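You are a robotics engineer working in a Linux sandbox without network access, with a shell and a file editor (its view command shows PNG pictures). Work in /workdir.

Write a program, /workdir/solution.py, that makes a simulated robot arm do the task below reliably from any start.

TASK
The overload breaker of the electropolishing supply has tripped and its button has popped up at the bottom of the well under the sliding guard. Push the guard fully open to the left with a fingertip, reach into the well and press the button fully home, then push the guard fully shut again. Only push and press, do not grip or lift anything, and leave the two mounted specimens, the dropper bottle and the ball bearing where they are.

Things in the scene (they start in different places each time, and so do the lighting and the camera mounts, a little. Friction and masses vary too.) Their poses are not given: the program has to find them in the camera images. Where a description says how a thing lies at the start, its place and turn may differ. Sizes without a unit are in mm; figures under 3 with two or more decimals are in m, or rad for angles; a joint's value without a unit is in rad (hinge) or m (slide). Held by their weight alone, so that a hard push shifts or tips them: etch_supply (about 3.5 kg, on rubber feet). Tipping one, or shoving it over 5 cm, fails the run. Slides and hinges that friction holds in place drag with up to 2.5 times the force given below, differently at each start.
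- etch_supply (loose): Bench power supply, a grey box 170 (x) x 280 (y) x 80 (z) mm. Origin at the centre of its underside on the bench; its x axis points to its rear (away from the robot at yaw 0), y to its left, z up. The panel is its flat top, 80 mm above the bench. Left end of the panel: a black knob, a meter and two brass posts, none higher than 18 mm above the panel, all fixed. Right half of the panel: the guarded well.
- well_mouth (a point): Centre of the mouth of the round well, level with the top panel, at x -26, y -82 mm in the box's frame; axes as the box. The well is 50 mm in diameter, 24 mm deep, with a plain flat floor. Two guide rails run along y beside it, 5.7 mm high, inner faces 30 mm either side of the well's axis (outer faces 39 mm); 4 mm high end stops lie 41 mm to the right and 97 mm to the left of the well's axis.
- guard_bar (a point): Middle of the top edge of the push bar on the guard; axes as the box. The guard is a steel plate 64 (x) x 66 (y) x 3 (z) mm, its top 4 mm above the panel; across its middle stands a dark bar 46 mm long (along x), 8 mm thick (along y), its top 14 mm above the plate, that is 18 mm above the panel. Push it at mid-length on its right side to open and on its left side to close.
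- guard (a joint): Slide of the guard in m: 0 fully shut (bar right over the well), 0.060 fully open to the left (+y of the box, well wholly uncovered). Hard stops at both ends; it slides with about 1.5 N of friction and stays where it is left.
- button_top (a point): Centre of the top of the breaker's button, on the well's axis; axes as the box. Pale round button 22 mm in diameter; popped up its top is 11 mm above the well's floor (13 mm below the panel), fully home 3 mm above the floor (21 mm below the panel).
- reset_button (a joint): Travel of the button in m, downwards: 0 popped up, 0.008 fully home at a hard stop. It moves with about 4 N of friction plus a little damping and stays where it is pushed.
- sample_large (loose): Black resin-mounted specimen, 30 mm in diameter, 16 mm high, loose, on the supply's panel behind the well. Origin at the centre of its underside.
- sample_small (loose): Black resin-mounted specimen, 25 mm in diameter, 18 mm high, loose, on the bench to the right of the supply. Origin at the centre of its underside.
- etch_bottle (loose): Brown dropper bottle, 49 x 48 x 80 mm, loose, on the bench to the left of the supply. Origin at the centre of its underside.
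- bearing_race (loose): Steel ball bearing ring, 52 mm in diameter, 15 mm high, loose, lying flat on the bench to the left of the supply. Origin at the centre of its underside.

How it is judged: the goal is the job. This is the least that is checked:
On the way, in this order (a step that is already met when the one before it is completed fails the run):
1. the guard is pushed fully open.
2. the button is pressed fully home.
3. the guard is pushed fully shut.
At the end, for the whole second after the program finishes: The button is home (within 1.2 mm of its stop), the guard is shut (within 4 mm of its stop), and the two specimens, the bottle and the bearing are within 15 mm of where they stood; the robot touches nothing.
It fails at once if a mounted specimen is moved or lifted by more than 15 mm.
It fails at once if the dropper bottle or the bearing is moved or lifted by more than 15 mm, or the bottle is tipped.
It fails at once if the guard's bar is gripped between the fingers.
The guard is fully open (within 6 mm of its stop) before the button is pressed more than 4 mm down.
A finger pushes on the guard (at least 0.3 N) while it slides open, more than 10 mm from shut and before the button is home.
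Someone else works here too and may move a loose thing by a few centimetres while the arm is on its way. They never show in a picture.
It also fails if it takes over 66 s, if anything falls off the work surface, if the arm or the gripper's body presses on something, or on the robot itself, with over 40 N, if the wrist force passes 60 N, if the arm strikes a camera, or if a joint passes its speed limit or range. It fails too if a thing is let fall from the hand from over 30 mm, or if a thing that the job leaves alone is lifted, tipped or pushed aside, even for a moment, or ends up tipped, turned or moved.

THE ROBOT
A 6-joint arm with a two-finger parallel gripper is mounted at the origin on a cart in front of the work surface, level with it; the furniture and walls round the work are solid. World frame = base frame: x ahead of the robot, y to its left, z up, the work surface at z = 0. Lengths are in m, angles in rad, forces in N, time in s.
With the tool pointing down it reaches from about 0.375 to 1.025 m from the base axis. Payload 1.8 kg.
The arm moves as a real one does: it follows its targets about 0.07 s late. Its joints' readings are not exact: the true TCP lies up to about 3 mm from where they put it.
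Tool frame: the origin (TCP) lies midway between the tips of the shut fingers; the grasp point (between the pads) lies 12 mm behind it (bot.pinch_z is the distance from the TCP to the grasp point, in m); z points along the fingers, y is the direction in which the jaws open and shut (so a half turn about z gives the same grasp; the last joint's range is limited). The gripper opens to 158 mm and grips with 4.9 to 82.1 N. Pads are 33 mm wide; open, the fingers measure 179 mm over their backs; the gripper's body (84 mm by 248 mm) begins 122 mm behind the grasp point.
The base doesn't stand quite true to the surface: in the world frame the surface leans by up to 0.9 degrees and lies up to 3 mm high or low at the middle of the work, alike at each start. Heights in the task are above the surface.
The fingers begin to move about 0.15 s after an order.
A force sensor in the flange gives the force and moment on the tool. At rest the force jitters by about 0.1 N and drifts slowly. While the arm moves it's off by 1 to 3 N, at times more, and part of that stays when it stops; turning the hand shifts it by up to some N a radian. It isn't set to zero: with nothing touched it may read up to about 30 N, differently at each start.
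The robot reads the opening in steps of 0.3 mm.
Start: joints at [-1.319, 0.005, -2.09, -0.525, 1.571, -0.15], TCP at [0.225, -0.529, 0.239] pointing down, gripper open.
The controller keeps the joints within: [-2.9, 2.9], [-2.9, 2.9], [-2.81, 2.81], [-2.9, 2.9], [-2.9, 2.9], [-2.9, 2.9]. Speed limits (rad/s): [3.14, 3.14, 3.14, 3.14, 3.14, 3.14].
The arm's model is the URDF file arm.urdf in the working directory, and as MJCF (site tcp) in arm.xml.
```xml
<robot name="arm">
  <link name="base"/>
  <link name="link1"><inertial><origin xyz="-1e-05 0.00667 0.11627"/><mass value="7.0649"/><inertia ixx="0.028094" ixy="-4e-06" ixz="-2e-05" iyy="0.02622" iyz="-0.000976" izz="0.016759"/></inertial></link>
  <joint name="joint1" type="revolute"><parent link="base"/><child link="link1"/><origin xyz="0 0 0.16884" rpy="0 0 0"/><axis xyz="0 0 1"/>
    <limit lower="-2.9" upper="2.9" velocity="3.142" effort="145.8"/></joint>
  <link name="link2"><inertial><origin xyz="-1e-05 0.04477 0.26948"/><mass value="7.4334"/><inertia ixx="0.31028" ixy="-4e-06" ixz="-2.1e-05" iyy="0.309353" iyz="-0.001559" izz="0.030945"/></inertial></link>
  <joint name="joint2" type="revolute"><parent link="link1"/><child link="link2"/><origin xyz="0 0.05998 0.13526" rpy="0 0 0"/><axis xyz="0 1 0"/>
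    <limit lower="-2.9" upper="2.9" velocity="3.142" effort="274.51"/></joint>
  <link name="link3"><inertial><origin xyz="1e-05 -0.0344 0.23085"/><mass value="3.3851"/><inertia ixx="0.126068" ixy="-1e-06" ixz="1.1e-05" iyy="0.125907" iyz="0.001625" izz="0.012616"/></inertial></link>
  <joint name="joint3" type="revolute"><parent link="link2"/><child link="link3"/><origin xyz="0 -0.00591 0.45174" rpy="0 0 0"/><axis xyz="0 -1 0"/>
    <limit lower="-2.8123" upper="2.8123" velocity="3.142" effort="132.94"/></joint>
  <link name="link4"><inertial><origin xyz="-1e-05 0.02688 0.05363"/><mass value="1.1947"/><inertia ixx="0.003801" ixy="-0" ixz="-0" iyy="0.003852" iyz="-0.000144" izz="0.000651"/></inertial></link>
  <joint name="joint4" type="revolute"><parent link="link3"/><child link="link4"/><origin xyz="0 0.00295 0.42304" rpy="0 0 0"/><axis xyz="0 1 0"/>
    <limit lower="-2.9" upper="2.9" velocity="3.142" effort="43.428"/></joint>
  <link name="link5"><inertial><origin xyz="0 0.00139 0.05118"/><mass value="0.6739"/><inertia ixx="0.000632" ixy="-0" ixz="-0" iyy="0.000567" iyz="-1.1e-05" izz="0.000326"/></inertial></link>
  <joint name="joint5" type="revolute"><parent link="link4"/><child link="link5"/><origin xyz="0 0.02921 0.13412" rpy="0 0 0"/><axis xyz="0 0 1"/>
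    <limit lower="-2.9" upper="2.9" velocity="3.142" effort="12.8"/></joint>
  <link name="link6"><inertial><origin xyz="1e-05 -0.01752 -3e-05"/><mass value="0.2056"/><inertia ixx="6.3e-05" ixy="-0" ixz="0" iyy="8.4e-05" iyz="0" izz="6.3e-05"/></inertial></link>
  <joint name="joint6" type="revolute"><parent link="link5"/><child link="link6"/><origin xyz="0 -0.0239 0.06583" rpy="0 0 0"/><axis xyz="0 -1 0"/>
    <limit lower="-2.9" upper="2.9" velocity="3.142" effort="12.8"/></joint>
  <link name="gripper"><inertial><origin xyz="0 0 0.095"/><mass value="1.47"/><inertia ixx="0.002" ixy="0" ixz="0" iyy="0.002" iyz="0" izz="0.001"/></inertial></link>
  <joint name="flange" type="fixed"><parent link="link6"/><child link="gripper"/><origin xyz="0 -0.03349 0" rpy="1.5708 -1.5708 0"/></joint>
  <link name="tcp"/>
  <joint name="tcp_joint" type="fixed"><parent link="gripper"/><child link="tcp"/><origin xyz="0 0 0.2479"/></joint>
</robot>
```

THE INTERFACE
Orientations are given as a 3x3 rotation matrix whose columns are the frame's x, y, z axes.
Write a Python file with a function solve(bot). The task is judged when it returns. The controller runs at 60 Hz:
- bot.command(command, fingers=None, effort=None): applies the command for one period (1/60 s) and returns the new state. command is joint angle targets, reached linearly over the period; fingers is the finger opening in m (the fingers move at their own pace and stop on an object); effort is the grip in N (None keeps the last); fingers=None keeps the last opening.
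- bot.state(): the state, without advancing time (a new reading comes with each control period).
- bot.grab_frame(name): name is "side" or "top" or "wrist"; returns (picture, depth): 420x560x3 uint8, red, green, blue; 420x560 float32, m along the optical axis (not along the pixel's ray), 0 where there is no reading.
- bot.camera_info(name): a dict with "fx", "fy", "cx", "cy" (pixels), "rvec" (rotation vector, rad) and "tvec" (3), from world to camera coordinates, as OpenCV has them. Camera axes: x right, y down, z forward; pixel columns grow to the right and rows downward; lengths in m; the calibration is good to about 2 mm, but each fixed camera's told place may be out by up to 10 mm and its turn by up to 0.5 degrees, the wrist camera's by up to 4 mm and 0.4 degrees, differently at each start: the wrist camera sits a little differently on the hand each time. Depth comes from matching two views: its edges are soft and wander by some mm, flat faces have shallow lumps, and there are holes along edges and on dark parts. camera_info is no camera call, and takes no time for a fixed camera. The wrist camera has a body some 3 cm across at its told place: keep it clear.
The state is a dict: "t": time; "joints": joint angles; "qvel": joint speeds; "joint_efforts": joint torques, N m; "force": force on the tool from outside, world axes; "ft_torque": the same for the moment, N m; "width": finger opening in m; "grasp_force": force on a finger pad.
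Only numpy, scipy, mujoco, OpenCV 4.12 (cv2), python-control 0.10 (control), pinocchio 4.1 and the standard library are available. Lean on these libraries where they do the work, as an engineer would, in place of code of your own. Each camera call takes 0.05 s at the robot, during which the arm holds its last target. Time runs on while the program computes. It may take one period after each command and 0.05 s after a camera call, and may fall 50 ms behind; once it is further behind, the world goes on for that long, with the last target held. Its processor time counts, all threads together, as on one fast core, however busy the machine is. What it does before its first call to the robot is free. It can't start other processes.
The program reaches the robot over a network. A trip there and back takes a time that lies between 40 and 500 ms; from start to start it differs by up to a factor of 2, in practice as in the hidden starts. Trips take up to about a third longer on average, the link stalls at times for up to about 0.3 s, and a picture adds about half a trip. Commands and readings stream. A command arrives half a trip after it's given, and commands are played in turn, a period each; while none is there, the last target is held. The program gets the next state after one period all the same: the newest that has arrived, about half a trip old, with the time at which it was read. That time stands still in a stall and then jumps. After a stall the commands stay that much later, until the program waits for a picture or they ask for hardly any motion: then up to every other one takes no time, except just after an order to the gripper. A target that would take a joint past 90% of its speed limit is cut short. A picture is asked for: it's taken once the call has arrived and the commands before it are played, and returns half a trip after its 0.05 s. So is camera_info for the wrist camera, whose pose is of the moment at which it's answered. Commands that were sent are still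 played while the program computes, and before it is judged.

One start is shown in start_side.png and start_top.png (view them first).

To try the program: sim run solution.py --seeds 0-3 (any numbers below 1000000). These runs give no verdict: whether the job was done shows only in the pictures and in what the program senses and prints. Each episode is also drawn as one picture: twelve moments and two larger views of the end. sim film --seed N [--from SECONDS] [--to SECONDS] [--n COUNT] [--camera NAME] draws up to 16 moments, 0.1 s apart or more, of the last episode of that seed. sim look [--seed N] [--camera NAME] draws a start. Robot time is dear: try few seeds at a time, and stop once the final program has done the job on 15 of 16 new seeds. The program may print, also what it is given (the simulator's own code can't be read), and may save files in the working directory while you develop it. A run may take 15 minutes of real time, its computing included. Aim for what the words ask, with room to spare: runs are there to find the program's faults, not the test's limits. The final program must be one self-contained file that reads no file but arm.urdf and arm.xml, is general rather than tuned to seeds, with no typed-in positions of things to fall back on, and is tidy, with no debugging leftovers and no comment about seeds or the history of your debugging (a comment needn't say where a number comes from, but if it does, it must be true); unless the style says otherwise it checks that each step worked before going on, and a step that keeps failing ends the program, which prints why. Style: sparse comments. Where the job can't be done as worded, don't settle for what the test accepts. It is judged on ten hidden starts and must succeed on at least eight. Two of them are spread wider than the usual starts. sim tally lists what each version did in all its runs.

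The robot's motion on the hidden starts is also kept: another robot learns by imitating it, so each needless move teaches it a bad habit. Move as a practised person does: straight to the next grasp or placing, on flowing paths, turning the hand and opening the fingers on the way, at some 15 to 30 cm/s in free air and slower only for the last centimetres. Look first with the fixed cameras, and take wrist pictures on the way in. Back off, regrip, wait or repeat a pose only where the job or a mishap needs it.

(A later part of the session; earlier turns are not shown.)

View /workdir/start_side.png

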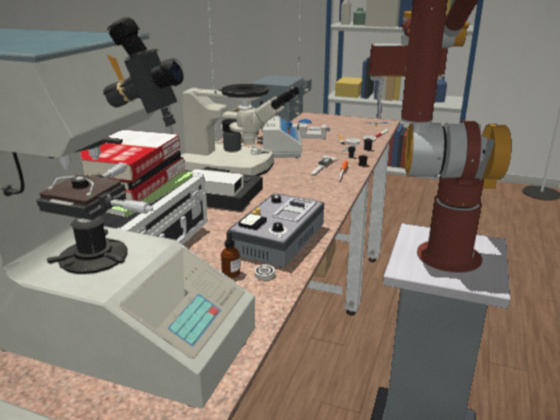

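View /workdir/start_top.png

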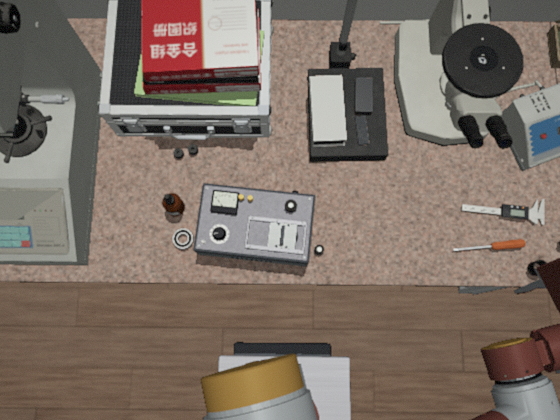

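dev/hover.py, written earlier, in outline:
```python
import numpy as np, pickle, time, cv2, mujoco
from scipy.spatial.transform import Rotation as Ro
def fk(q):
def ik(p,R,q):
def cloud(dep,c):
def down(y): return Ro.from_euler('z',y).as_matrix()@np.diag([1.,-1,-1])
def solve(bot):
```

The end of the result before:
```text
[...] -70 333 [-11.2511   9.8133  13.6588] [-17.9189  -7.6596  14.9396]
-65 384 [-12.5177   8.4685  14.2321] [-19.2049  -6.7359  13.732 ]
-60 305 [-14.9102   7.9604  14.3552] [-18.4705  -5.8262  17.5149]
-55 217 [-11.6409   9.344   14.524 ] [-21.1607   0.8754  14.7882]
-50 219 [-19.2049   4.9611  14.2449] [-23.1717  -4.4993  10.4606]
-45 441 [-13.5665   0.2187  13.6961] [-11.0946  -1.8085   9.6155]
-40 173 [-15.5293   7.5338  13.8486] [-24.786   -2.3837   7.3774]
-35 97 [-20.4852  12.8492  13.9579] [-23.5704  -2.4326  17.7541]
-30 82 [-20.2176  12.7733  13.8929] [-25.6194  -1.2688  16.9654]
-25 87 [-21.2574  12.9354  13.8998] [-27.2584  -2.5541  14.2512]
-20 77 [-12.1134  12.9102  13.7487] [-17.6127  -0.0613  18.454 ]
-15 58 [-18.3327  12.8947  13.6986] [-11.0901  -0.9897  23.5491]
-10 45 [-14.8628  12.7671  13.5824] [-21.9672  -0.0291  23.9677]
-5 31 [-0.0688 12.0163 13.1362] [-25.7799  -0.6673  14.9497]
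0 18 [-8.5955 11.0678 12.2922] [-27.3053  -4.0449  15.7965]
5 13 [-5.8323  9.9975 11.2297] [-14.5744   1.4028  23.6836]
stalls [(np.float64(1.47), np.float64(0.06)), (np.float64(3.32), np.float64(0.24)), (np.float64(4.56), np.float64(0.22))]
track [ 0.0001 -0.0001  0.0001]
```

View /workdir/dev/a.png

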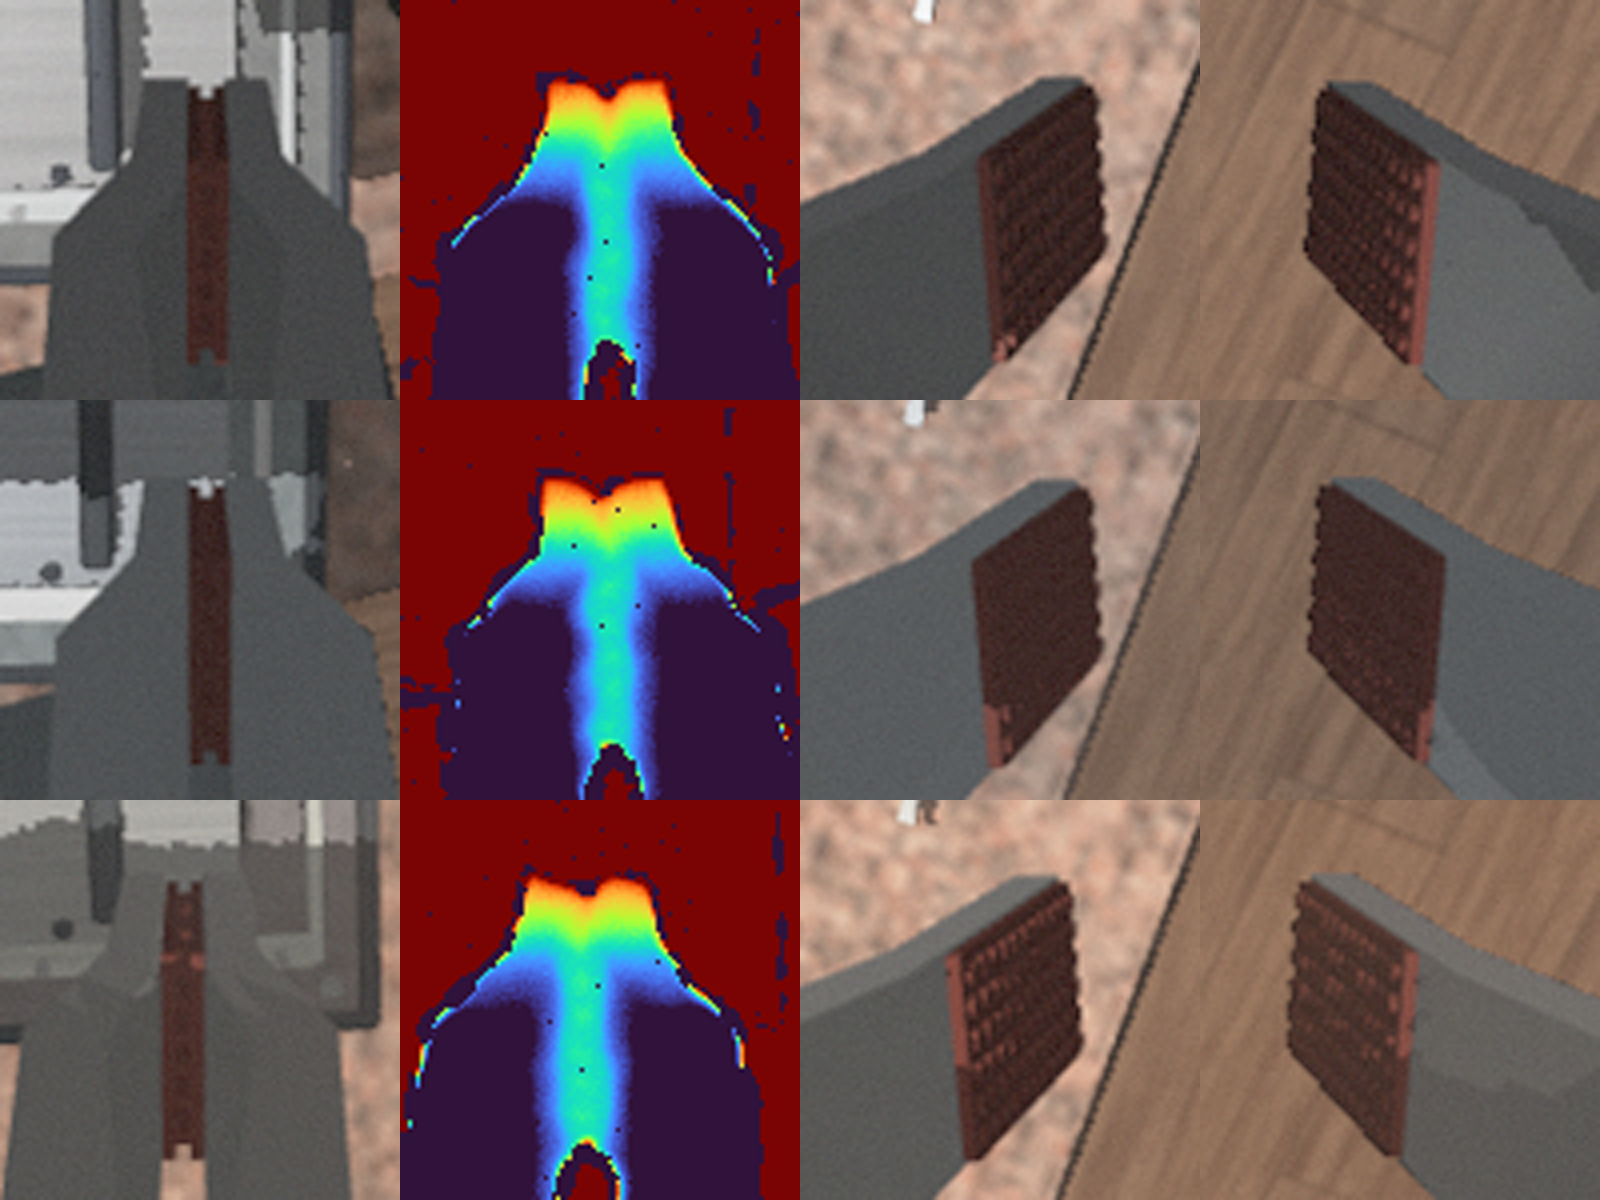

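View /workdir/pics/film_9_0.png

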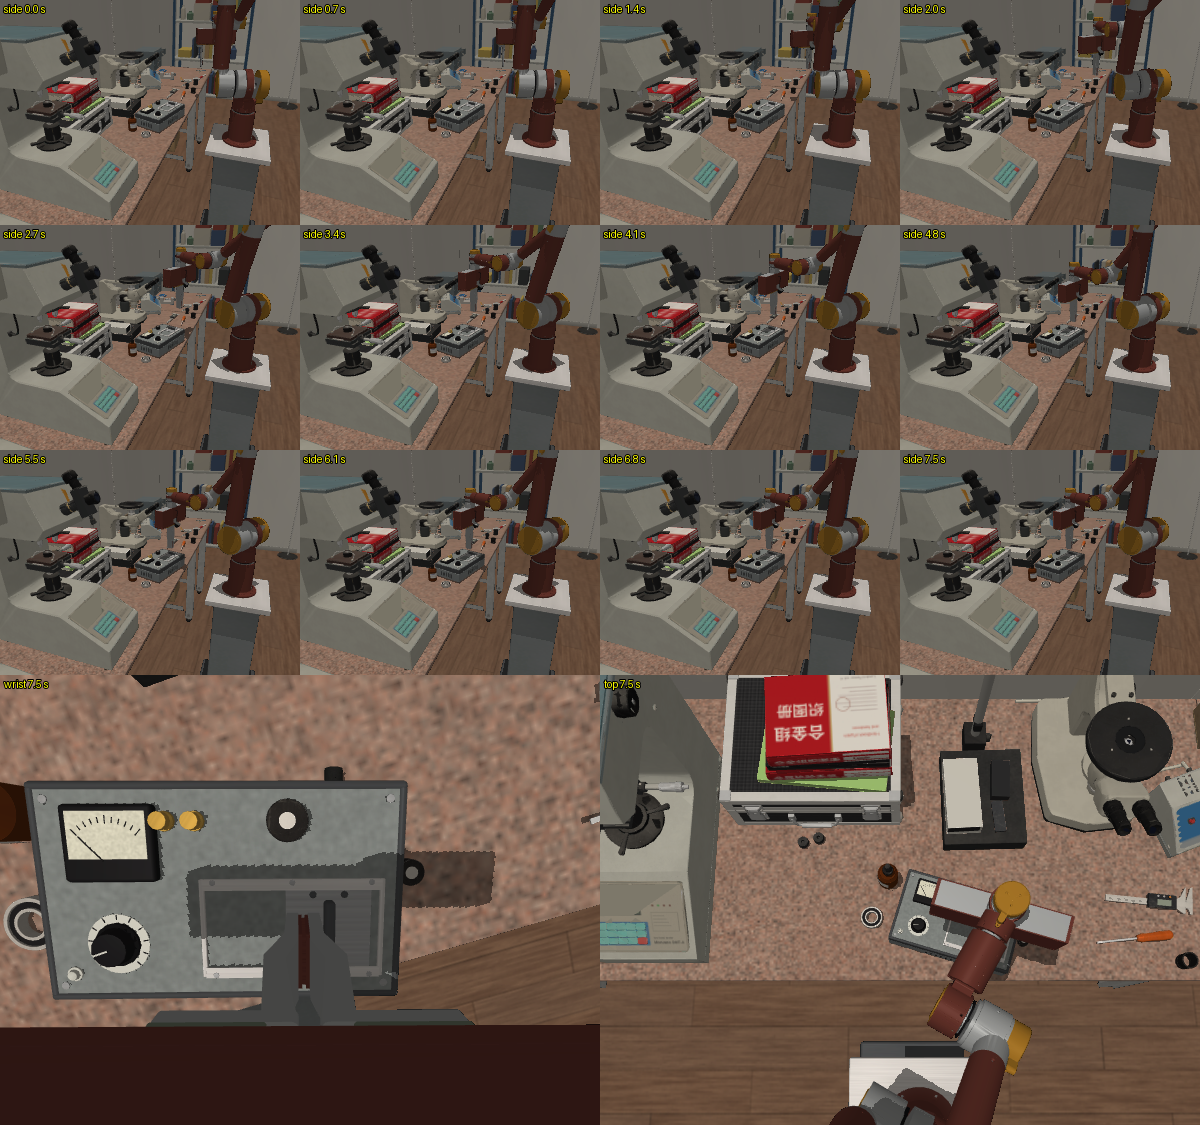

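```bash
cd /workdir; cat > dev/v4.py <<'E'
import sys;sys.path.insert(0,'dev')
from hover import *
import glob
np.set_printoptions(precision=2,suppress=True,linewidth=200)
def samp(im,c,P):
    Q=P@cv2.Rodrigues(c['rvec'])[0].T+c['tvec']
    return cv2.remap(im,(Q[...,0]/Q[...,2]*c['fx']+c['cx']).astype('f4'),(Q[...,1]/Q[...,2]*c['fy']+c['cy']).astype('f4'),cv2.INTER_CUBIC)
rows=[]
for f in sorted(glob.glob('dev/h_*')):
    L,S,o,yaw=pickle.load(open(f,'rb'))
    B=Ro.from_euler('z',yaw).as_matrix()
    for i in (2,3,4):
        im,dep,c,s=L[i];P=(cloud(dep,c)-o)@B*1e3
        k=(abs(P[...,2])<8)&(abs(P[...,0])<75)&(abs(P[...,1])<130)&(dep>0)
        for t in (4,2,1.5,1.5):
            A=np.c_[P[k][:,:2],np.ones(k.sum())];w=np.linalg.lstsq(A,P[k][:,2],rcond=None)[0]
            h=P[...,2]-P[...,:2]@w[:2]-w[2];k=(abs(h)<t)&(abs(P[...,0])<75)&(abs(P[...,1])<130)&(dep>0)
        print(np.degrees(w[:2]),w[2],h[k].std())
        if i==3:
            X,Y=np.meshgrid(np.arange(100,-100,-.4),np.arange(160,-160,-.4),indexing='ij')
            W=np.stack([X,Y,X*w[0]+Y*w[1]+w[2]+5.7],-1)/1e3@B.T+o
            a=samp(im,c,W)[...,::-1];b=cv2.applyColorMap(np.clip((samp(h.astype('f4'),c,W)+4)*10,0,255).astype('u1'),cv2.COLORMAP_TURBO)
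            rows.append(np.hstack([a,b]))
cv2.imwrite('dev/a.png',np.vstack(rows))
rows=[]
for f in sorted(glob.glob('dev/g_*')):
    d=pickle.load(open(f,'rb'));im,dep,c=d['wrist'];p,R=fk(d['s']['joints']);r=[]
    T=(cloud(dep,c)-p)@R*1e3
    for y in (-79,79):
        X,Z=np.meshgrid(np.arange(-30,30,.2),np.arange(-60,10,.2))
        a=samp(im,c,np.stack([X,X*0+y,Z],-1)/1e3@R.T+p)[...,::-1].copy();a[::50]=255;a[:,::50]=255;r.append(a)
        k=(abs(T[...,1]-y)<8)&(abs(T[...,0])<8)&(abs(T[...,2]+22)<12)&(dep>0);print(np.median(T[k],0),end=' ')
    print();rows.append(np.vstack(r))
cv2.imwrite('dev/b.png',np.hstack(rows))
E
python3 dev/v4.py
```

View /workdir/dev/a.png

View /workdir/dev/b.png

```text
[-0.87  0.51] -1.7935674733388307 0.6942627711041496
[-0.74  0.53] -2.049555720175001 0.6644787847413314
[-0.8   0.53] -2.086190813425638 0.6631327763489803
[-0.96  1.01] -2.5059142850198888 0.6894146415239146
[-0.81  0.98] -1.7856778490087855 0.6623316891538287
[-0.91  1.01] -2.727275646508931 0.6681250672942554
[-0.63  0.94] -1.9088549922203526 0.6893959840227827
[-0.53  0.96] -1.2292587320879458 0.6610639392038717
[-0.62  0.96] -1.7668142216366722 0.6570048120413794
[  0.15 -77.06 -22.93] [ -0.48  80.54 -22.24] 
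[  0.38 -81.72 -23.18] [  0.29  78.07 -21.74] 
[  0.08 -78.58 -23.46] [ -0.34  80.09 -21.7 ] 
[  0.52 -77.34 -23.75] [  0.52  81.03 -23.94] 
[  0.55 -77.14 -24.38] [ -0.13  80.97 -23.37] 
[ -0.27 -78.84 -22.76] [  0.14  80.19 -23.23]
```

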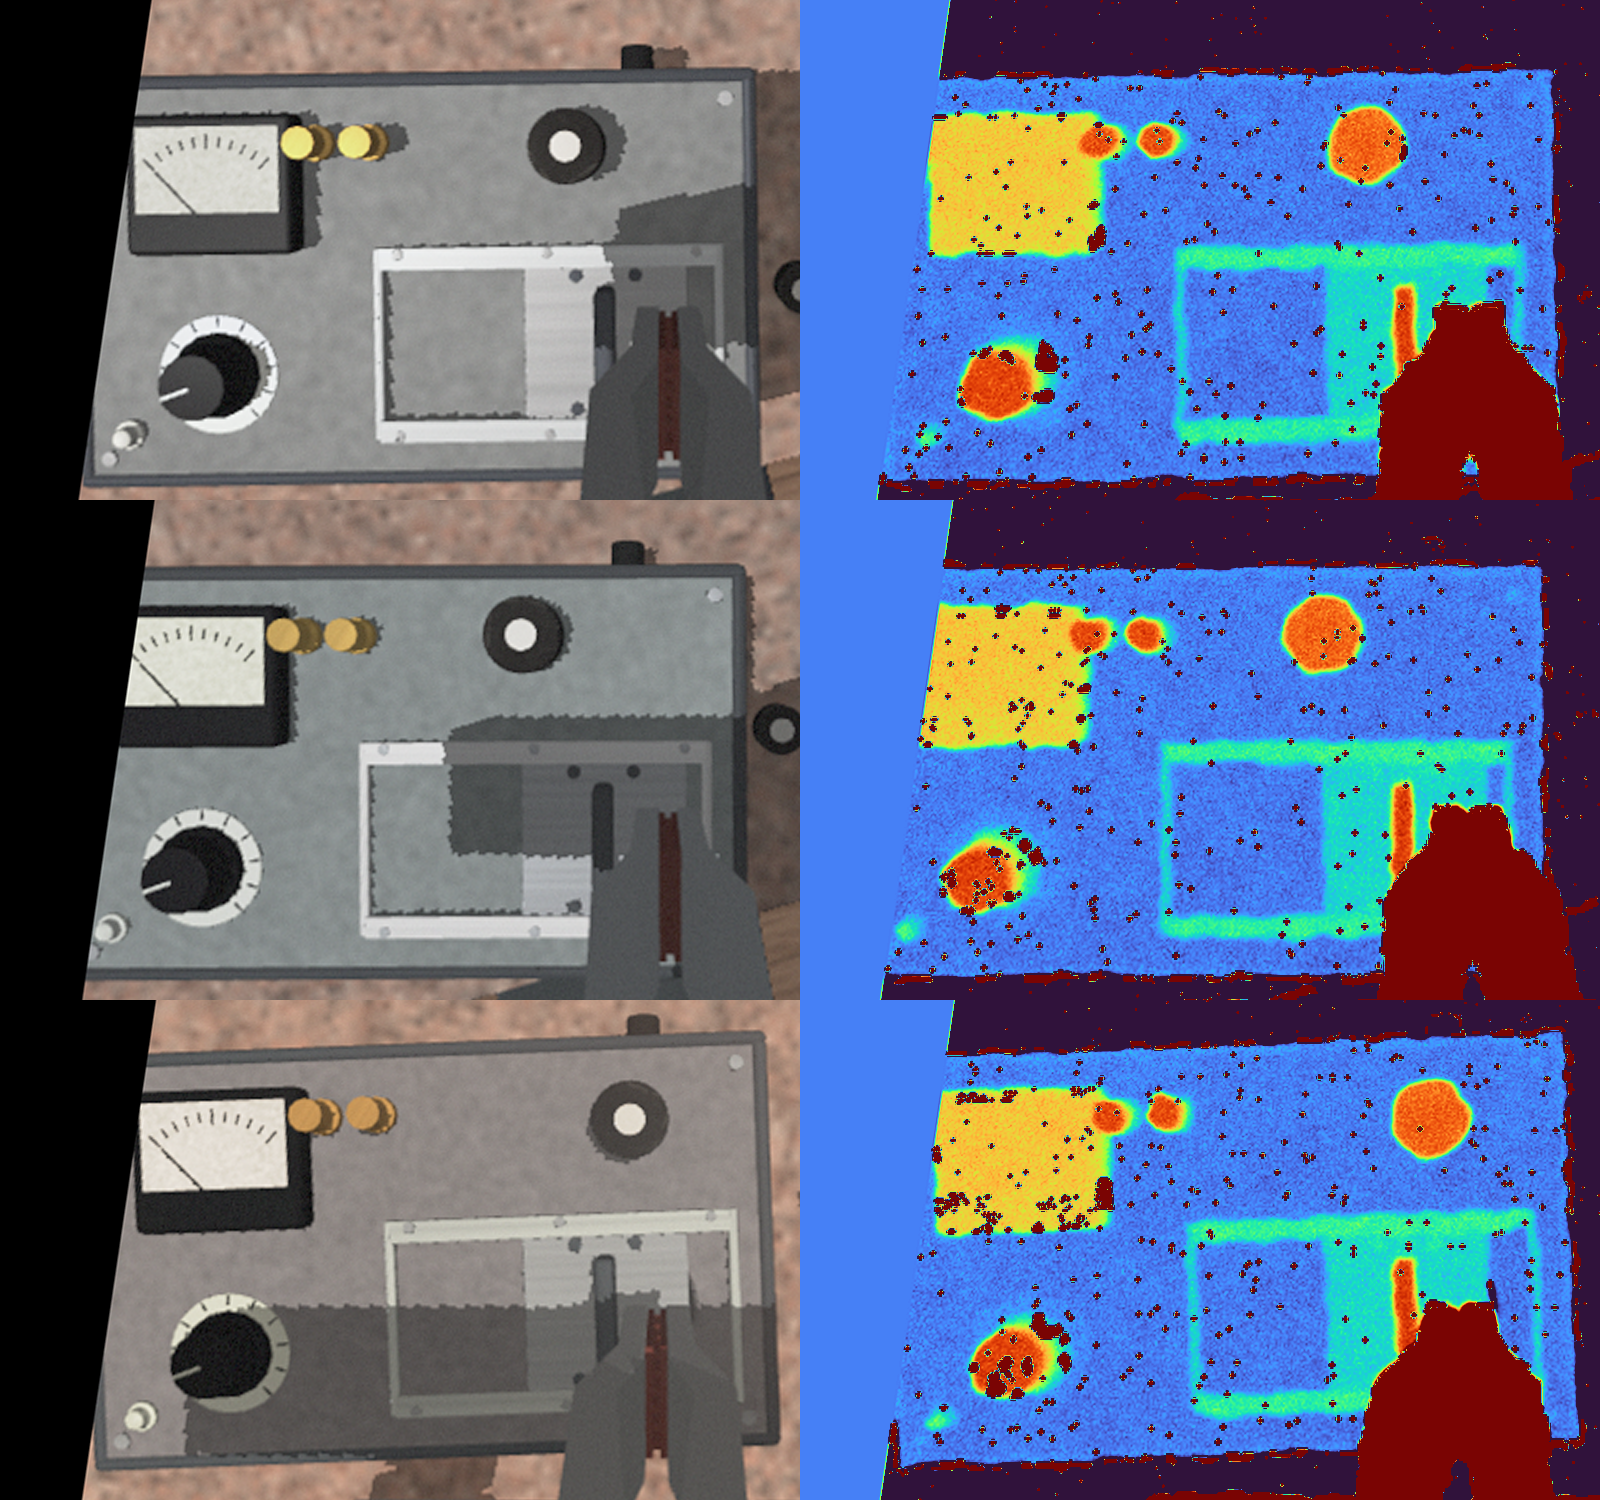

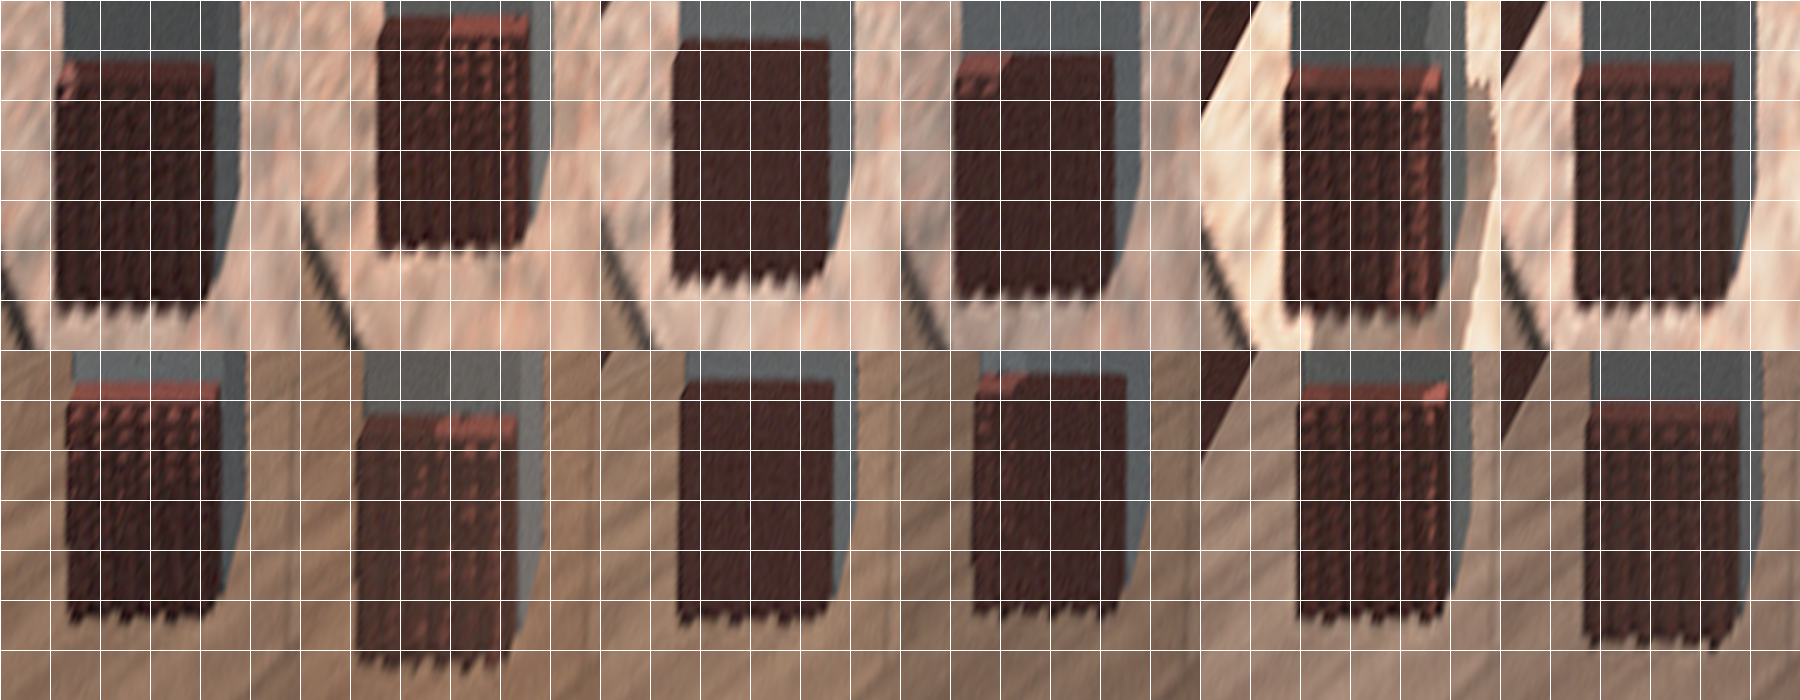

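```bash
cd /workdir; cat > solution.py <<'E'
"""Reset the supply's breaker with the shut fingertips: guard open, button home, guard shut.

Contact moves are planned in the well frame: origin at the well's mouth, axes as the box.
"""
import cv2
import mujoco
import numpy as np
from scipy.ndimage import convolve1d
from scipy.optimize import least_squares
from scipy.spatial.transform import Rotation
from scipy.special import expit

RATE = 60
TRIES = 3

PANEL_SIZE = np.array([0.170, 0.280])
PANEL_HEIGHT = 0.080
WELL_ON_PANEL = np.array([-0.026, -0.082, 0.0])
GUARD_TRAVEL = 0.060
BUTTON_UP, BUTTON_HOME = -0.013, -0.021

PAD_TIP = np.array([0.0155, 0.0, -0.002])  # camera-side lower corner of the shut pads, tool frame
PAD_TOP_Z = -0.045
BAR_REACH = 0.0145  # TCP to the middle of the bar when the two touch
BAR_GAP = 0.008
PUSH_Z, CLEAR_Z, LOOK_Z = 0.010, 0.030, 0.045

TRAVEL, NEAR, PUSH, PRESS, CREEP = 0.28, 0.15, 0.08, 0.02, 0.005
BUMP_FORCE, GUARD_STOP_FORCE, BUTTON_STOP_FORCE = 12.0, 8.0, 18.0
TOOL_DOWN = np.diag([1.0, -1.0, -1.0])

cv2.setNumThreads(1)


class Failure(Exception):
    pass


def pose(rotation, position):
    matrix = np.eye(4)
    matrix[:3, :3], matrix[:3, 3] = rotation, position
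    return matrix


def planar_pose(yaw, position):
    return pose(Rotation.from_euler("z", yaw).as_matrix(), position)


def transform(matrix, points):
    return np.asarray(points) @ matrix[:3, :3].T + matrix[:3, 3]


def camera_pose(info):
    return np.linalg.inv(pose(cv2.Rodrigues(info["rvec"])[0], np.ravel(info["tvec"])))


def back_project(info, cols, rows, depth):
    x, y = (cols - info["cx"]) / info["fx"], (rows - info["cy"]) / info["fy"]
    return np.stack([x * depth, y * depth, np.ones_like(x) * depth], -1)


def point_cloud(info, depth, camera, step):
    rows, cols = step * np.array(np.nonzero(depth[::step, ::step]))
    return transform(camera, back_project(info, cols, rows, depth[rows, cols]))


def match_panel(points, centre, span, yaws, cell):
    """Well frame of the best panel-sized, panel-high rectangle within `span` of `centre`."""
    size = int(2 * span / cell) | 1
    index = np.rint((points[:, :2] - centre) / cell).astype(int) + size // 2
    inside = ((index >= 0) & (index < size)).all(1)
    votes = np.zeros((size, size), np.float32)
    votes[tuple(index[inside].T)] = np.where(abs(points[inside, 2] - PANEL_HEIGHT) < 0.03, 1, -1)
    inner = tuple(int(n) | 1 for n in PANEL_SIZE[::-1] / cell)
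    outer = tuple(n + 2 * round(0.02 / cell) for n in inner)
    best = (-np.inf,)
    for yaw in yaws:
        turn = cv2.getRotationMatrix2D((size // 2, size // 2), -np.degrees(yaw), 1)
        turned = cv2.warpAffine(votes, turn, (size, size))
        on, around = (cv2.boxFilter(turned, -1, box, normalize=False, borderType=cv2.BORDER_CONSTANT)
                      for box in (inner, outer))
        _, score, _, (col, row) = cv2.minMaxLoc(2 * on - around)
        best = max(best, (score, yaw, row, col))
    score, yaw, row, col = best
    if score < 0.6 * np.prod(inner):
        raise Failure("the supply is not in view")
    grid = planar_pose(yaw, [*centre, PANEL_HEIGHT])
    middle = np.array([row - size // 2, col - size // 2, 0]) * cell
    return grid @ planar_pose(0, middle + WELL_ON_PANEL)


def level_on_panel(points, well):
    local = transform(np.linalg.inv(well), points)
    local = local[(abs(local[:, :2] + WELL_ON_PANEL[:2]) < PANEL_SIZE / 2 - 0.008).all(1)
                  & (abs(local[:, 2]) < 0.03)]
    design = np.c_[local[:, :2], np.ones(len(local))]
    plane = np.array([0, 0, np.percentile(local[:, 2], 35)])
    for band in (0.003, 0.002, 0.0015, 0.0015):
        flat = abs(design @ plane - local[:, 2]) < band
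        plane = np.linalg.lstsq(design[flat], local[flat, 2], rcond=None)[0]
    tilt = Rotation.from_rotvec([plane[1], -plane[0], 0]).as_matrix()
    return well @ pose(tilt, [0, 0, plane[2]])


def relief(x, y):
    """Soft-edged height of the rails, the end stops and the drop round the panel."""
    def between(value, low, high):
        return expit(np.minimum(value - low, high - value) / 0.0008)

    low, high = (side * PANEL_SIZE / 2 - WELL_ON_PANEL[:2] for side in (-1, 1))
    panel = between(x, low[0], high[0]) * between(y, low[1], high[1])
    rails = between(abs(x), 0.030, 0.039) * between(y, -0.043, 0.099)
    stops = between(x, -0.030, 0.030) * between(abs(y - 0.028), 0.067, 0.071)
    return 0.006 * (panel - 1) + 0.0057 * rails + 0.004 * stops


def align_on_rails(points, eye, well):
    to_well = np.linalg.inv(well)
    local, eye = transform(to_well, points), transform(to_well, eye)
    local = local[local[:, 2] < 0.008]
    # Points beyond the panel's edge are drawn back along their rays to the panel's level.
    height = np.maximum(local[:, 2], -0.006)
    level = np.maximum(local[:, 2], 0)
    x, y = (eye + (local - eye) * ((level - eye[2]) / (local[:, 2] - eye[2]))[:, None])[:, :2].T
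    frame = (abs(x) < 0.047) & (abs(y - 0.028) < 0.079) & ~((abs(x) < 0.028) & (abs(y - 0.028) < 0.063))
    rim = abs((abs(np.c_[x, y] + WELL_ON_PANEL[:2]) - PANEL_SIZE / 2).max(1)) < 0.010
    x, y, height = (values[frame | rim] for values in (x, y, height))

    def residual(fit):
        cos, sin = np.cos(fit[2]), np.sin(fit[2])
        dx, dy = x - fit[0], y - fit[1]
        return 1000 * (relief(cos * dx + sin * dy, cos * dy - sin * dx) - height)

    result = least_squares(residual, np.zeros(3), x_scale=[1, 1, 10], loss="soft_l1", ftol=1e-4, max_nfev=20)
    if np.mean(abs(result.fun) < 2) < 0.7:
        raise Failure("the guard's rails are not where the panel should have them")
    return well @ planar_pose(result.x[2], [*result.x[:2], 0])


def guard_slide(points, well):
    x, y, z = transform(np.linalg.inv(well), points).T
    bar = (abs(x) < 0.022) & (abs(y - GUARD_TRAVEL / 2) < 0.042) & (abs(z - 0.017) < 0.003)
    if bar.sum() < 15:
        raise Failure("the guard's bar is not in view")
    return np.median(y[bar])


def correct_mount(info, picture, depth, mount):
    """Shift the wrist camera's mount so that the shut red pads appear where they are on the tool."""
    rows, cols = np.nonzero(picture[..., 0] > 1.45 * picture[..., 1] + 3)
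    seen = transform(mount, back_project(info, cols, rows, depth[rows, cols]))
    on_pads = (abs(seen - [0, 0, PAD_TOP_Z]) < [0.010, 0.010, 0.008]).all(1)
    if on_pads.sum() < 50:
        raise Failure("the finger pads are not in view")
    shift = np.array([0, *(np.array([0, PAD_TOP_Z]) - np.median(seen[on_pads, 1:], 0))])
    red = np.zeros(depth.shape, np.uint8)
    red[rows, cols] = 1
    labels = cv2.connectedComponents(red)[1]
    stripe = labels == np.bincount(labels[rows[on_pads], cols[on_pads]]).argmax()
    tip_row = np.flatnonzero(stripe.sum(1) >= 3)[0] - 0.5
    ray = mount[:3, :3] @ back_project(info, cols[on_pads].mean(), tip_row, 1.0)
    eye = mount[:3, 3] + shift
    shift[0] = PAD_TIP[0] - (eye + ray * (PAD_TIP[2] - eye[2]) / ray[2])[0]
    return planar_pose(0, shift) @ mount


class Arm:
    def __init__(self, bot):
        self.bot = bot
        self.model = mujoco.MjModel.from_xml_path("arm.xml")
        self.data = mujoco.MjData(self.model)
        self.target = np.array(bot.state()["joints"])
        self.force_zero = np.array(bot.state()["force"])

    def forward(self, joints):
        self.data.qpos[:] = joints
        mujoco.mj_kinematics(self.model, self.data)
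        site = self.data.site("tcp")
        return pose(site.xmat.reshape(3, 3), site.xpos)

    def tool(self):
        return self.forward(self.bot.state()["joints"])

    def step(self, position, rotation):
        jacobian = np.zeros((6, 6))
        for _ in range(2):
            tool = self.forward(self.target)
            error = np.r_[position - tool[:3, 3], Rotation.from_matrix(rotation @ tool[:3, :3].T).as_rotvec()]
            mujoco.mj_comPos(self.model, self.data)
            mujoco.mj_jacSite(self.model, self.data, jacobian[:3], jacobian[3:], self.model.site("tcp").id)
            self.target = self.target + np.linalg.solve(jacobian, error)
        return self.bot.command(self.target, fingers=0.0)

    def settle(self):
        for _ in range(6):
            self.bot.command(self.target)

    def move(self, frame, legs, until=None, blend=0.3):
        """Follow (point in `frame`, speed) legs with rounded corners; True if `until(point, force)` ended it."""
        start = np.linalg.inv(frame) @ self.forward(self.target)
        corners = np.array([start[:3, 3]] + [point for point, _ in legs])
        durations = np.linalg.norm(np.diff(corners, axis=0), axis=1) / [speed for _, speed in legs]
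        knots = np.r_[0, np.cumsum(durations + 1e-3)]
        times = np.arange(-blend / 2, knots[-1] + blend / 2, 1 / RATE)
        path = np.stack([np.interp(times, knots, axis) for axis in corners.T] + [np.clip(times / knots[-1], 0, 1)], 1)
        window = np.hanning(int(blend * RATE) | 1)
        path = convolve1d(path, window / window.sum(), axis=0, mode="nearest")
        turn = Rotation.from_matrix(TOOL_DOWN @ start[:3, :3].T).as_rotvec()
        rotations = frame[:3, :3] @ Rotation.from_rotvec(path[:, 3:] * turn).as_matrix() @ start[:3, :3]
        to_frame = np.linalg.inv(frame)
        for position, rotation in zip(transform(frame, path[:, :3]), rotations):
            state = self.step(position, rotation)
            point = transform(to_frame, self.forward(state["joints"])[:3, 3])
            if until and until(point, to_frame[:3, :3] @ (state["force"] - self.force_zero)):
                return True
        return False


class Job:
    def __init__(self, bot):
        self.bot = bot
        self.arm = Arm(bot)
        self.lens = bot.camera_info("wrist")
        self.mount = np.linalg.inv(self.arm.tool()) @ camera_pose(self.lens)
        self.calibrated = False
        self.well = None
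        self.slide = 0.0

    def here(self):
        return transform(np.linalg.inv(self.well), self.arm.tool()[:3, 3])

    def approach(self):
        info = self.bot.camera_info("top")
        points = point_cloud(info, self.bot.grab_frame("top")[1], camera_pose(info), 1)
        self.well = match_panel(points, np.array([0.65, 0.0]), 0.55, np.radians(np.arange(-60, 61, 2)), 0.005)
        self.arm.move(self.well, [([0, -BAR_REACH - BAR_GAP, LOOK_Z], TRAVEL)], blend=0.7)

    def look(self):
        """Update the well frame and the guard's slide from a wrist picture."""
        self.arm.settle()
        picture, depth = self.bot.grab_frame("wrist")
        self.arm.force_zero = np.array(self.bot.state()["force"])
        if not self.calibrated:
            self.mount = correct_mount(self.lens, picture, depth, self.mount)
            self.calibrated = True
        camera = self.arm.tool() @ self.mount
        tip_depth = np.linalg.inv(self.mount)[2, 3]
        hand = ((depth > 0) & (depth < tip_depth - 0.012)).astype(np.uint8)
        depth = np.where(cv2.dilate(hand, np.ones((11, 11))), 0, depth)
        points = point_cloud(self.lens, depth, camera, 2)
        yaws = np.arctan2(self.well[1, 0], self.well[0, 0]) + np.radians(np.arange(-18, 19, 2))
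        well = match_panel(points, transform(self.well, -WELL_ON_PANEL)[:2], 0.24, yaws, 0.004)
        self.well = align_on_rails(points, camera[:3, 3], level_on_panel(points, well))
        self.slide = guard_slide(points, self.well)

    def push_guard(self, goal):
        """Get behind the bar and push it until its stop at `goal` is felt."""
        way = 1 if goal else -1
        behind, end = self.slide - way * (BAR_REACH + BAR_GAP), goal - way * BAR_REACH
        x, y, z = self.here()
        legs = [([x, y, CLEAR_Z + 0.005], NEAR)] if z < CLEAR_Z else []
        legs += [([0, behind, CLEAR_Z + 0.005], NEAR)] if np.hypot(x, y - behind) > 0.005 else []
        legs += [([0, behind, CLEAR_Z - 0.005], NEAR), ([0, behind, PUSH_Z], PUSH),
                 ([0, behind + way * BAR_GAP, PUSH_Z], PUSH / 2),
                 ([0, end - way * 0.003, PUSH_Z], PUSH), ([0, end + way * 0.005, PUSH_Z], CREEP)]

        def stopped(point, force):
            if abs(point[1] - end) < 0.006:
                return -way * force[1] > GUARD_STOP_FORCE
            return point[2] > BUTTON_UP and np.linalg.norm(force) > BUMP_FORCE

        self.arm.move(self.well, legs, stopped)
        return way

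    def open_guard(self):
        for _ in range(TRIES):
            self.push_guard(GUARD_TRAVEL)
            self.arm.move(self.well, [([0, 0, PUSH_Z + 0.005], NEAR)])
            self.look()
            if self.slide > GUARD_TRAVEL - 0.003:
                return
        raise Failure(f"the guard stays {1000 * (GUARD_TRAVEL - self.slide):.0f} mm short of open")

    def press_button(self):
        def stopped(point, force):
            limit = BUTTON_STOP_FORCE if point[2] < BUTTON_UP + 0.004 else BUMP_FORCE
            return force[2] > limit

        for _ in range(TRIES):
            felt = self.arm.move(self.well, [([0, 0, 0.006], PUSH), ([0, 0, BUTTON_UP + 0.002], PUSH),
                                             ([0, 0, BUTTON_HOME + 0.002], PRESS),
                                             ([0, 0, BUTTON_HOME - 0.006], CREEP)], stopped)
            if felt and self.here()[2] < BUTTON_HOME + 0.003:
                return
            self.arm.move(self.well, [([0, 0, CLEAR_Z], NEAR)])
            self.look()
        raise Failure("the button's stop was not felt at its home depth")

    def shut_guard(self):
        for _ in range(TRIES):
            self.push_guard(0.0)
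            y = self.here()[1]
            self.arm.move(self.well, [([0, y + 0.006, PUSH_Z + 0.004], PUSH), ([0, y + 0.015, LOOK_Z], NEAR)])
            self.look()
            if self.slide < 0.0025:
                return
        raise Failure(f"the guard stays {1000 * self.slide:.0f} mm short of shut")


def solve(bot):
    try:
        job = Job(bot)
        job.approach()
        job.look()
        job.open_guard()
        job.press_button()
        job.shut_guard()
    except Failure as failure:
        print(f"Stopped: {failure}.")
    else:
        print("Breaker reset and guard shut.")
E
cat > dev/off.py <<'E'
import sys,glob,pickle,time;sys.path.insert(0,'.')
from solution import *
np.set_printoptions(precision=2,suppress=True,linewidth=200)
def show(w):return np.r_[w[:3,3]*1e3,np.degrees(np.arctan2(w[1,0],w[0,0]))]
for f in sorted(glob.glob('dev/g_*')):
    im,dep,c=pickle.load(open(f,'rb'))['top'];t=time.time()
    print(show(match_panel(point_cloud(c,dep,camera_pose(c),1),np.array([.65,0]),.55,np.radians(np.arange(-60,61,2)),.005)),time.time()-t)
class B:
    def state(s):return s.L[3]
    def camera_info(s,n):return s.L[2]
    def grab_frame(s,n):return s.L[:2]
    def command(s,*a,**k):return s.L[3]
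for f in sorted(glob.glob('dev/h_*')):
    L,S,o,yaw=pickle.load(open(f,'rb'));im,dep,c,_=L[0]
    w=match_panel(point_cloud(c,dep,camera_pose(c),1),np.array([.65,0]),.55,np.radians(np.arange(-60,61,2)),.005);print('top',show(w))
    for i in (2,3,4):
        b=B();b.L=L[i];j=Job(b);j.well=w;m=j.mount.copy();t=time.time()
        try:j.look()
        except Failure as e:print(e)
        print(show(j.well),round(j.slide*1e3,2),(j.mount-m)[:3,3]*1e3,round(time.time()-t,3))
E
OMP_NUM_THREADS=1 python3 dev/off.py
```

```text
[ 442.46 -104.91   80.    -14.  ] 0.22080516815185547
[521.06 101.39  80.    16.  ] 0.16010189056396484
[ 451.97 -121.11   80.      4.  ] 0.12994980812072754
[ 419.63 -164.89   80.    -16.  ] 0.14993810653686523
[478.38 -28.39  80.    -8.  ] 0.14553570747375488
[ 462.21 -161.49   80.    -16.  ] 0.14110803604125977
top [ 442.46 -104.91   80.    -14.  ]
[ 432.76 -103.5    77.65  -14.52] 4.38 [ 6.23 -1.03 -0.01] 0.116
[ 433.53 -101.34   77.29  -14.46] 3.52 [ 6.16 -1.    0.17] 0.134
[ 433.06 -103.96   77.3   -14.31] 5.75 [ 6.09 -1.02  0.19] 0.107
top [ 419.63 -164.89   80.    -16.  ]
[ 410.28 -157.7    76.05  -16.57] 1.73 [ 6.13 -1.58  0.36] 0.084
[ 411.56 -156.96   76.53  -16.58] -1.09 [ 6.06 -1.58  0.64] 0.098
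[ 412.26 -159.12   75.74  -16.54] -0.12 [ 8.17 -1.58  0.55] 0.097
top [521.06 101.39  80.    16.  ]
[532.82  90.24  77.59  15.46] 11.15 [15.61  2.38 -0.96] 0.103
[533.11  90.79  78.33  15.46] 9.63 [15.57  2.39 -0.98] 0.142
[530.53  89.09  77.76  15.55] 10.61 [12.79  2.4  -0.98] 0.15
```

```bash
cd /workdir; cat > dev/v5.py <<'E'
import sys,glob,pickle,time;sys.path.insert(0,'.')
from solution import *
np.set_printoptions(precision=2,suppress=True,linewidth=250)
for f,c0 in zip(sorted(glob.glob('dev/h_*')),(281,282,276)):
    L,S,o,yaw=pickle.load(open(f,'rb'))
    for i in (3,):
        im=L[i][0].astype(float);a=im[:,c0-3:c0+4].mean(1);g=im[:,c0+8:c0+11].mean(1)
        print(L[i][2]['cx'],a[[226,235,260,280]].ravel(),g[[235,260]].ravel())
        r=a[:,0]/a[:,1];print(r[216:246]);print(r[282:298])
E
python3 dev/v5.py
```

```text
278.0836627547235 [54.   33.29 30.43 56.29 35.71 34.29 67.14 41.43 37.   65.14 38.57 37.14] [72.   72.67 73.67 65.67 65.67 67.67]
[1.   0.99 1.   1.01 1.01 1.04 1.12 1.15 1.31 1.66 1.62 1.67 1.57 1.6  1.7  1.6  1.57 1.58 1.71 1.58 1.59 1.6  1.77 1.61 1.6  1.57 1.63 1.58 1.71 1.71]
[1.69 1.73 1.7  1.67 1.77 1.14 1.11 1.1  1.11 1.01 1.   1.   0.98 0.98 0.96 0.97]
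278.0836627547235 [55.   34.43 32.   56.57 35.86 35.29 63.   40.86 38.14 60.43 38.57 37.14] [82.   83.33 84.67 78.67 80.67 83.67]
[0.98 0.98 0.98 0.98 0.97 1.03 1.15 1.17 1.34 1.58 1.6  1.53 1.59 1.54 1.58 1.57 1.6  1.6  1.54 1.58 1.57 1.61 1.5  1.54 1.52 1.54 1.55 1.62 1.58 1.56]
[1.6  1.6  1.6  1.55 1.71 1.3  1.1  1.07 1.05 0.97 0.95 0.95 0.97 0.95 0.95 0.94]
278.0836627547235 [71.43 51.14 47.71 72.14 48.86 44.   75.   46.86 43.43 71.14 45.43 41.29] [94.   91.   88.67 82.   81.67 78.67]
[1.01 1.01 1.01 1.   1.06 1.16 1.19 1.38 1.48 1.42 1.4  1.47 1.52 1.47 1.42 1.45 1.45 1.45 1.53 1.48 1.47 1.49 1.6  1.54 1.54 1.51 1.56 1.54 1.56 1.5 ]
[1.62 1.72 1.61 1.66 1.38 1.35 1.39 1.36 1.28 1.26 1.24 1.24 1.25 1.26 1.27 1.28]
```

```bash
cd /workdir; python3 - <<'E'
s=open('solution.py').read()
a=s.index('def correct_mount');b=s.index('class Arm')
s=s[:a]+'''def correct_mount(info, picture, depth, mount):
    """Shift the wrist camera's mount so that the shut fingers appear where they are on the tool."""
    rows, cols = np.nonzero((depth > 0) & (depth < 0.25))
    x, y, z = transform(mount, back_project(info, cols, rows, depth[rows, cols])).T
    redness = np.log((picture[rows, cols, 0] + 1.0) / (picture[rows, cols, 1] + 1.0))
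    crown = (abs(x) < 0.008) & (abs(y) < 0.012) & (abs(z - PAD_TOP_Z) < 0.015)
    face = (abs(x - FINGER_FACE_X) < 0.009) & (abs(y) < 0.010) & (abs(z + 0.022) < 0.012)
    if min(crown.sum(), face.sum()) < 50:
        raise Failure("the shut fingers are not in view")
    pads = crown & (redness > np.percentile(redness[crown], [10, 90]).mean())
    seen = np.array([np.median(x[face]), np.median(y[pads]), np.median(z[pads])])
    return planar_pose(0, [FINGER_FACE_X, 0, PAD_TOP_Z] - seen) @ mount


'''+s[b:]
s=s.replace('''PAD_TIP = np.array([0.0155, 0.0, -0.002])  # camera-side lower corner of the shut pads, tool frame
PAD_TOP_Z = -0.045
''','''FINGER_FACE_X, PAD_TOP_Z = 0.0142, -0.045  # tool frame, as the depth camera sees them
''')
open('solution.py','w').write(s)
E
OMP_NUM_THREADS=1 python3 dev/off.py | tail -12
cat > dev/tail.py <<'E'

_solve=solve
def solve(bot):
    import pickle,time
    S=[];F=[];EV=[]
    class W:
        def state(s):return bot.state()
        def camera_info(s,n):return bot.camera_info(n)
        def grab_frame(s,n):
            r=bot.grab_frame(n);F.append((n,r,bot.state()));return r
        def command(s,q,**k):
            r=bot.command(q,**k);S.append((np.array(q),r));return r
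    np.set_printoptions(precision=1,suppress=True)
    J=[]
    def wrap(name):
        f=getattr(Job,name)
        def g(self,*a):
            if not J:J.append(self);J.append(self.mount.copy())
            i=len(S);r=f(self,*a);EV.append((name,a,i,len(S),self.well.copy(),self.slide,self.arm.force_zero.copy()))
            w=self.well
            print('%5.2f'%bot.state()['t'],name,a,'well',np.r_[w[:3,3]*1e3,np.degrees(np.arctan2(w[1,0],w[0,0]))],'slide %.1f'%(self.slide*1e3),'here',self.here()*1e3,'->',r)
            return r
        setattr(Job,name,g)
    for n in ('approach','look','push_guard','press_button'):wrap(n)
    if EXTRA:W().grab_frame('wrist')
    try:_solve(W())
    finally:
        print('mount shift',(J[0].mount-J[1])[:3,3]*1e3)
        pickle.dump((S,F,EV,J[0].lens,J[1],J[0].mount),open('dev/r_%d.pkl'%time.time_ns(),'wb'))
E
(cat solution.py; echo EXTRA=1; cat dev/tail.py) > dev/t.py; sim run dev/t.py --seeds 0-1
```

```text
top [ 442.46 -104.91   80.    -14.  ]
[ 428.56 -101.83   77.59  -14.47] 4.42 [ 1.65 -1.55  0.08] 0.104
[428.75 -99.48  77.19 -14.44] 3.4 [ 1.01 -1.52  0.26] 0.118
[ 428.48 -102.73   77.22  -14.26] 5.74 [ 1.25 -1.03  0.27] 0.118
top [ 419.63 -164.89   80.    -16.  ]
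[ 405.9  -156.43   75.99  -16.56] 1.73 [ 1.54 -1.55  0.41] 0.111
[ 407.34 -155.74   76.46  -16.56] -1.07 [ 1.65 -1.55  0.7 ] 0.12
[ 406.01 -157.27   75.74  -16.53] -0.12 [ 1.64 -1.56  0.54] 0.118
top [521.06 101.39  80.    16.  ]
[518.84  86.91  77.61  15.48] 11.09 [ 1.25  2.36 -0.97] 0.084
[518.82  87.98  78.32  15.5 ] 9.62 [ 1.    1.83 -0.99] 0.142
[518.99  86.35  77.74  15.57] 10.62 [ 0.94  2.38 -0.96] 0.139
seed 0: ran (13.91 s, 0.05 s of it while the program computed)
  peaks (forces smoothed over 0.04 s; joint_speed as a share of its limit): {'wrist_N': 30.33, 'joint_speed': 0.24}
  printed:
     2.58 approach () well [ 423.1 -161.9   80.   -14. ] slide 0.0 here [  0.6 -24.   48.3] -> None
     2.83 look () well [ 406.  -155.5   75.5  -16.5] slide 0.1 here [ 18.9 -22.9  51.1] -> None
     5.46 push_guard (0.06,) well [ 406.  -155.5   75.5  -16.5] slide 0.1 here [-0.5 43.7 10. ] -> 1
     6.34 look () well [ 405.9 -156.7   75.8  -16.8] slide 57.7 here [-0.9  3.4 14. ] -> None
     8.15 press_button () well [ 405.9 -156.7   75.8  -16.8] slide 57.7 here [  1.6  -0.8 -21.4] -> None
    11.68 push_guard (0.0,) well [ 405.9 -156.7   75.8  -16.8] slide 57.7 here [-0.4 14.9  9.6] -> -1
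    12.58 look () well [ 403.  -153.    74.7  -17. ] slide 0.2 here [ 2.6 24.1 45.7] -> None
    Breaker reset and guard shut.
    mount shift [ 1.3 -1.6  0.8]
seed 1: ran (15.01 s, 0.05 s of it while the program computed)
  peaks (forces smoothed over 0.04 s; joint_speed as a share of its limit): {'wrist_N': 30.67, 'joint_speed': 0.2}
  printed:
     3.48 approach () well [516.2  98.6  80.   14. ] slide 0.0 here [ -1.7 -22.4  45.8] -> None
     3.73 look () well [518.6  87.8  78.   15.5] slide 9.2 here [ -0.9 -10.3  47.4] -> None
     6.28 push_guard (0.06,) well [518.6  87.8  78.   15.5] slide 9.2 here [-0.3 44.1 10.3] -> 1
     7.17 look () well [518.9  86.8  78.4  15.5] slide 58.6 here [-0.5  1.9 14.2] -> None
     9.06 press_button () well [518.9  86.8  78.4  15.5] slide 58.6 here [  0.8  -0.5 -21.8] -> None
    12.72 push_guard (0.0,) well [518.9  86.8  78.4  15.5] slide 58.6 here [-0.9 14.1  9.2] -> -1
    13.63 look () well [519.8  87.5  78.6  15.8] slide -0.1 here [-0.1 26.1 44.7] -> None
    Breaker reset and guard shut.
    mount shift [ 0.9  2.4 -1. ]
seed 0 drawn, picture: /workdir/pics/film_11_0.png
seed 1 drawn, picture: /workdir/pics/film_11_1.png
2 run
```

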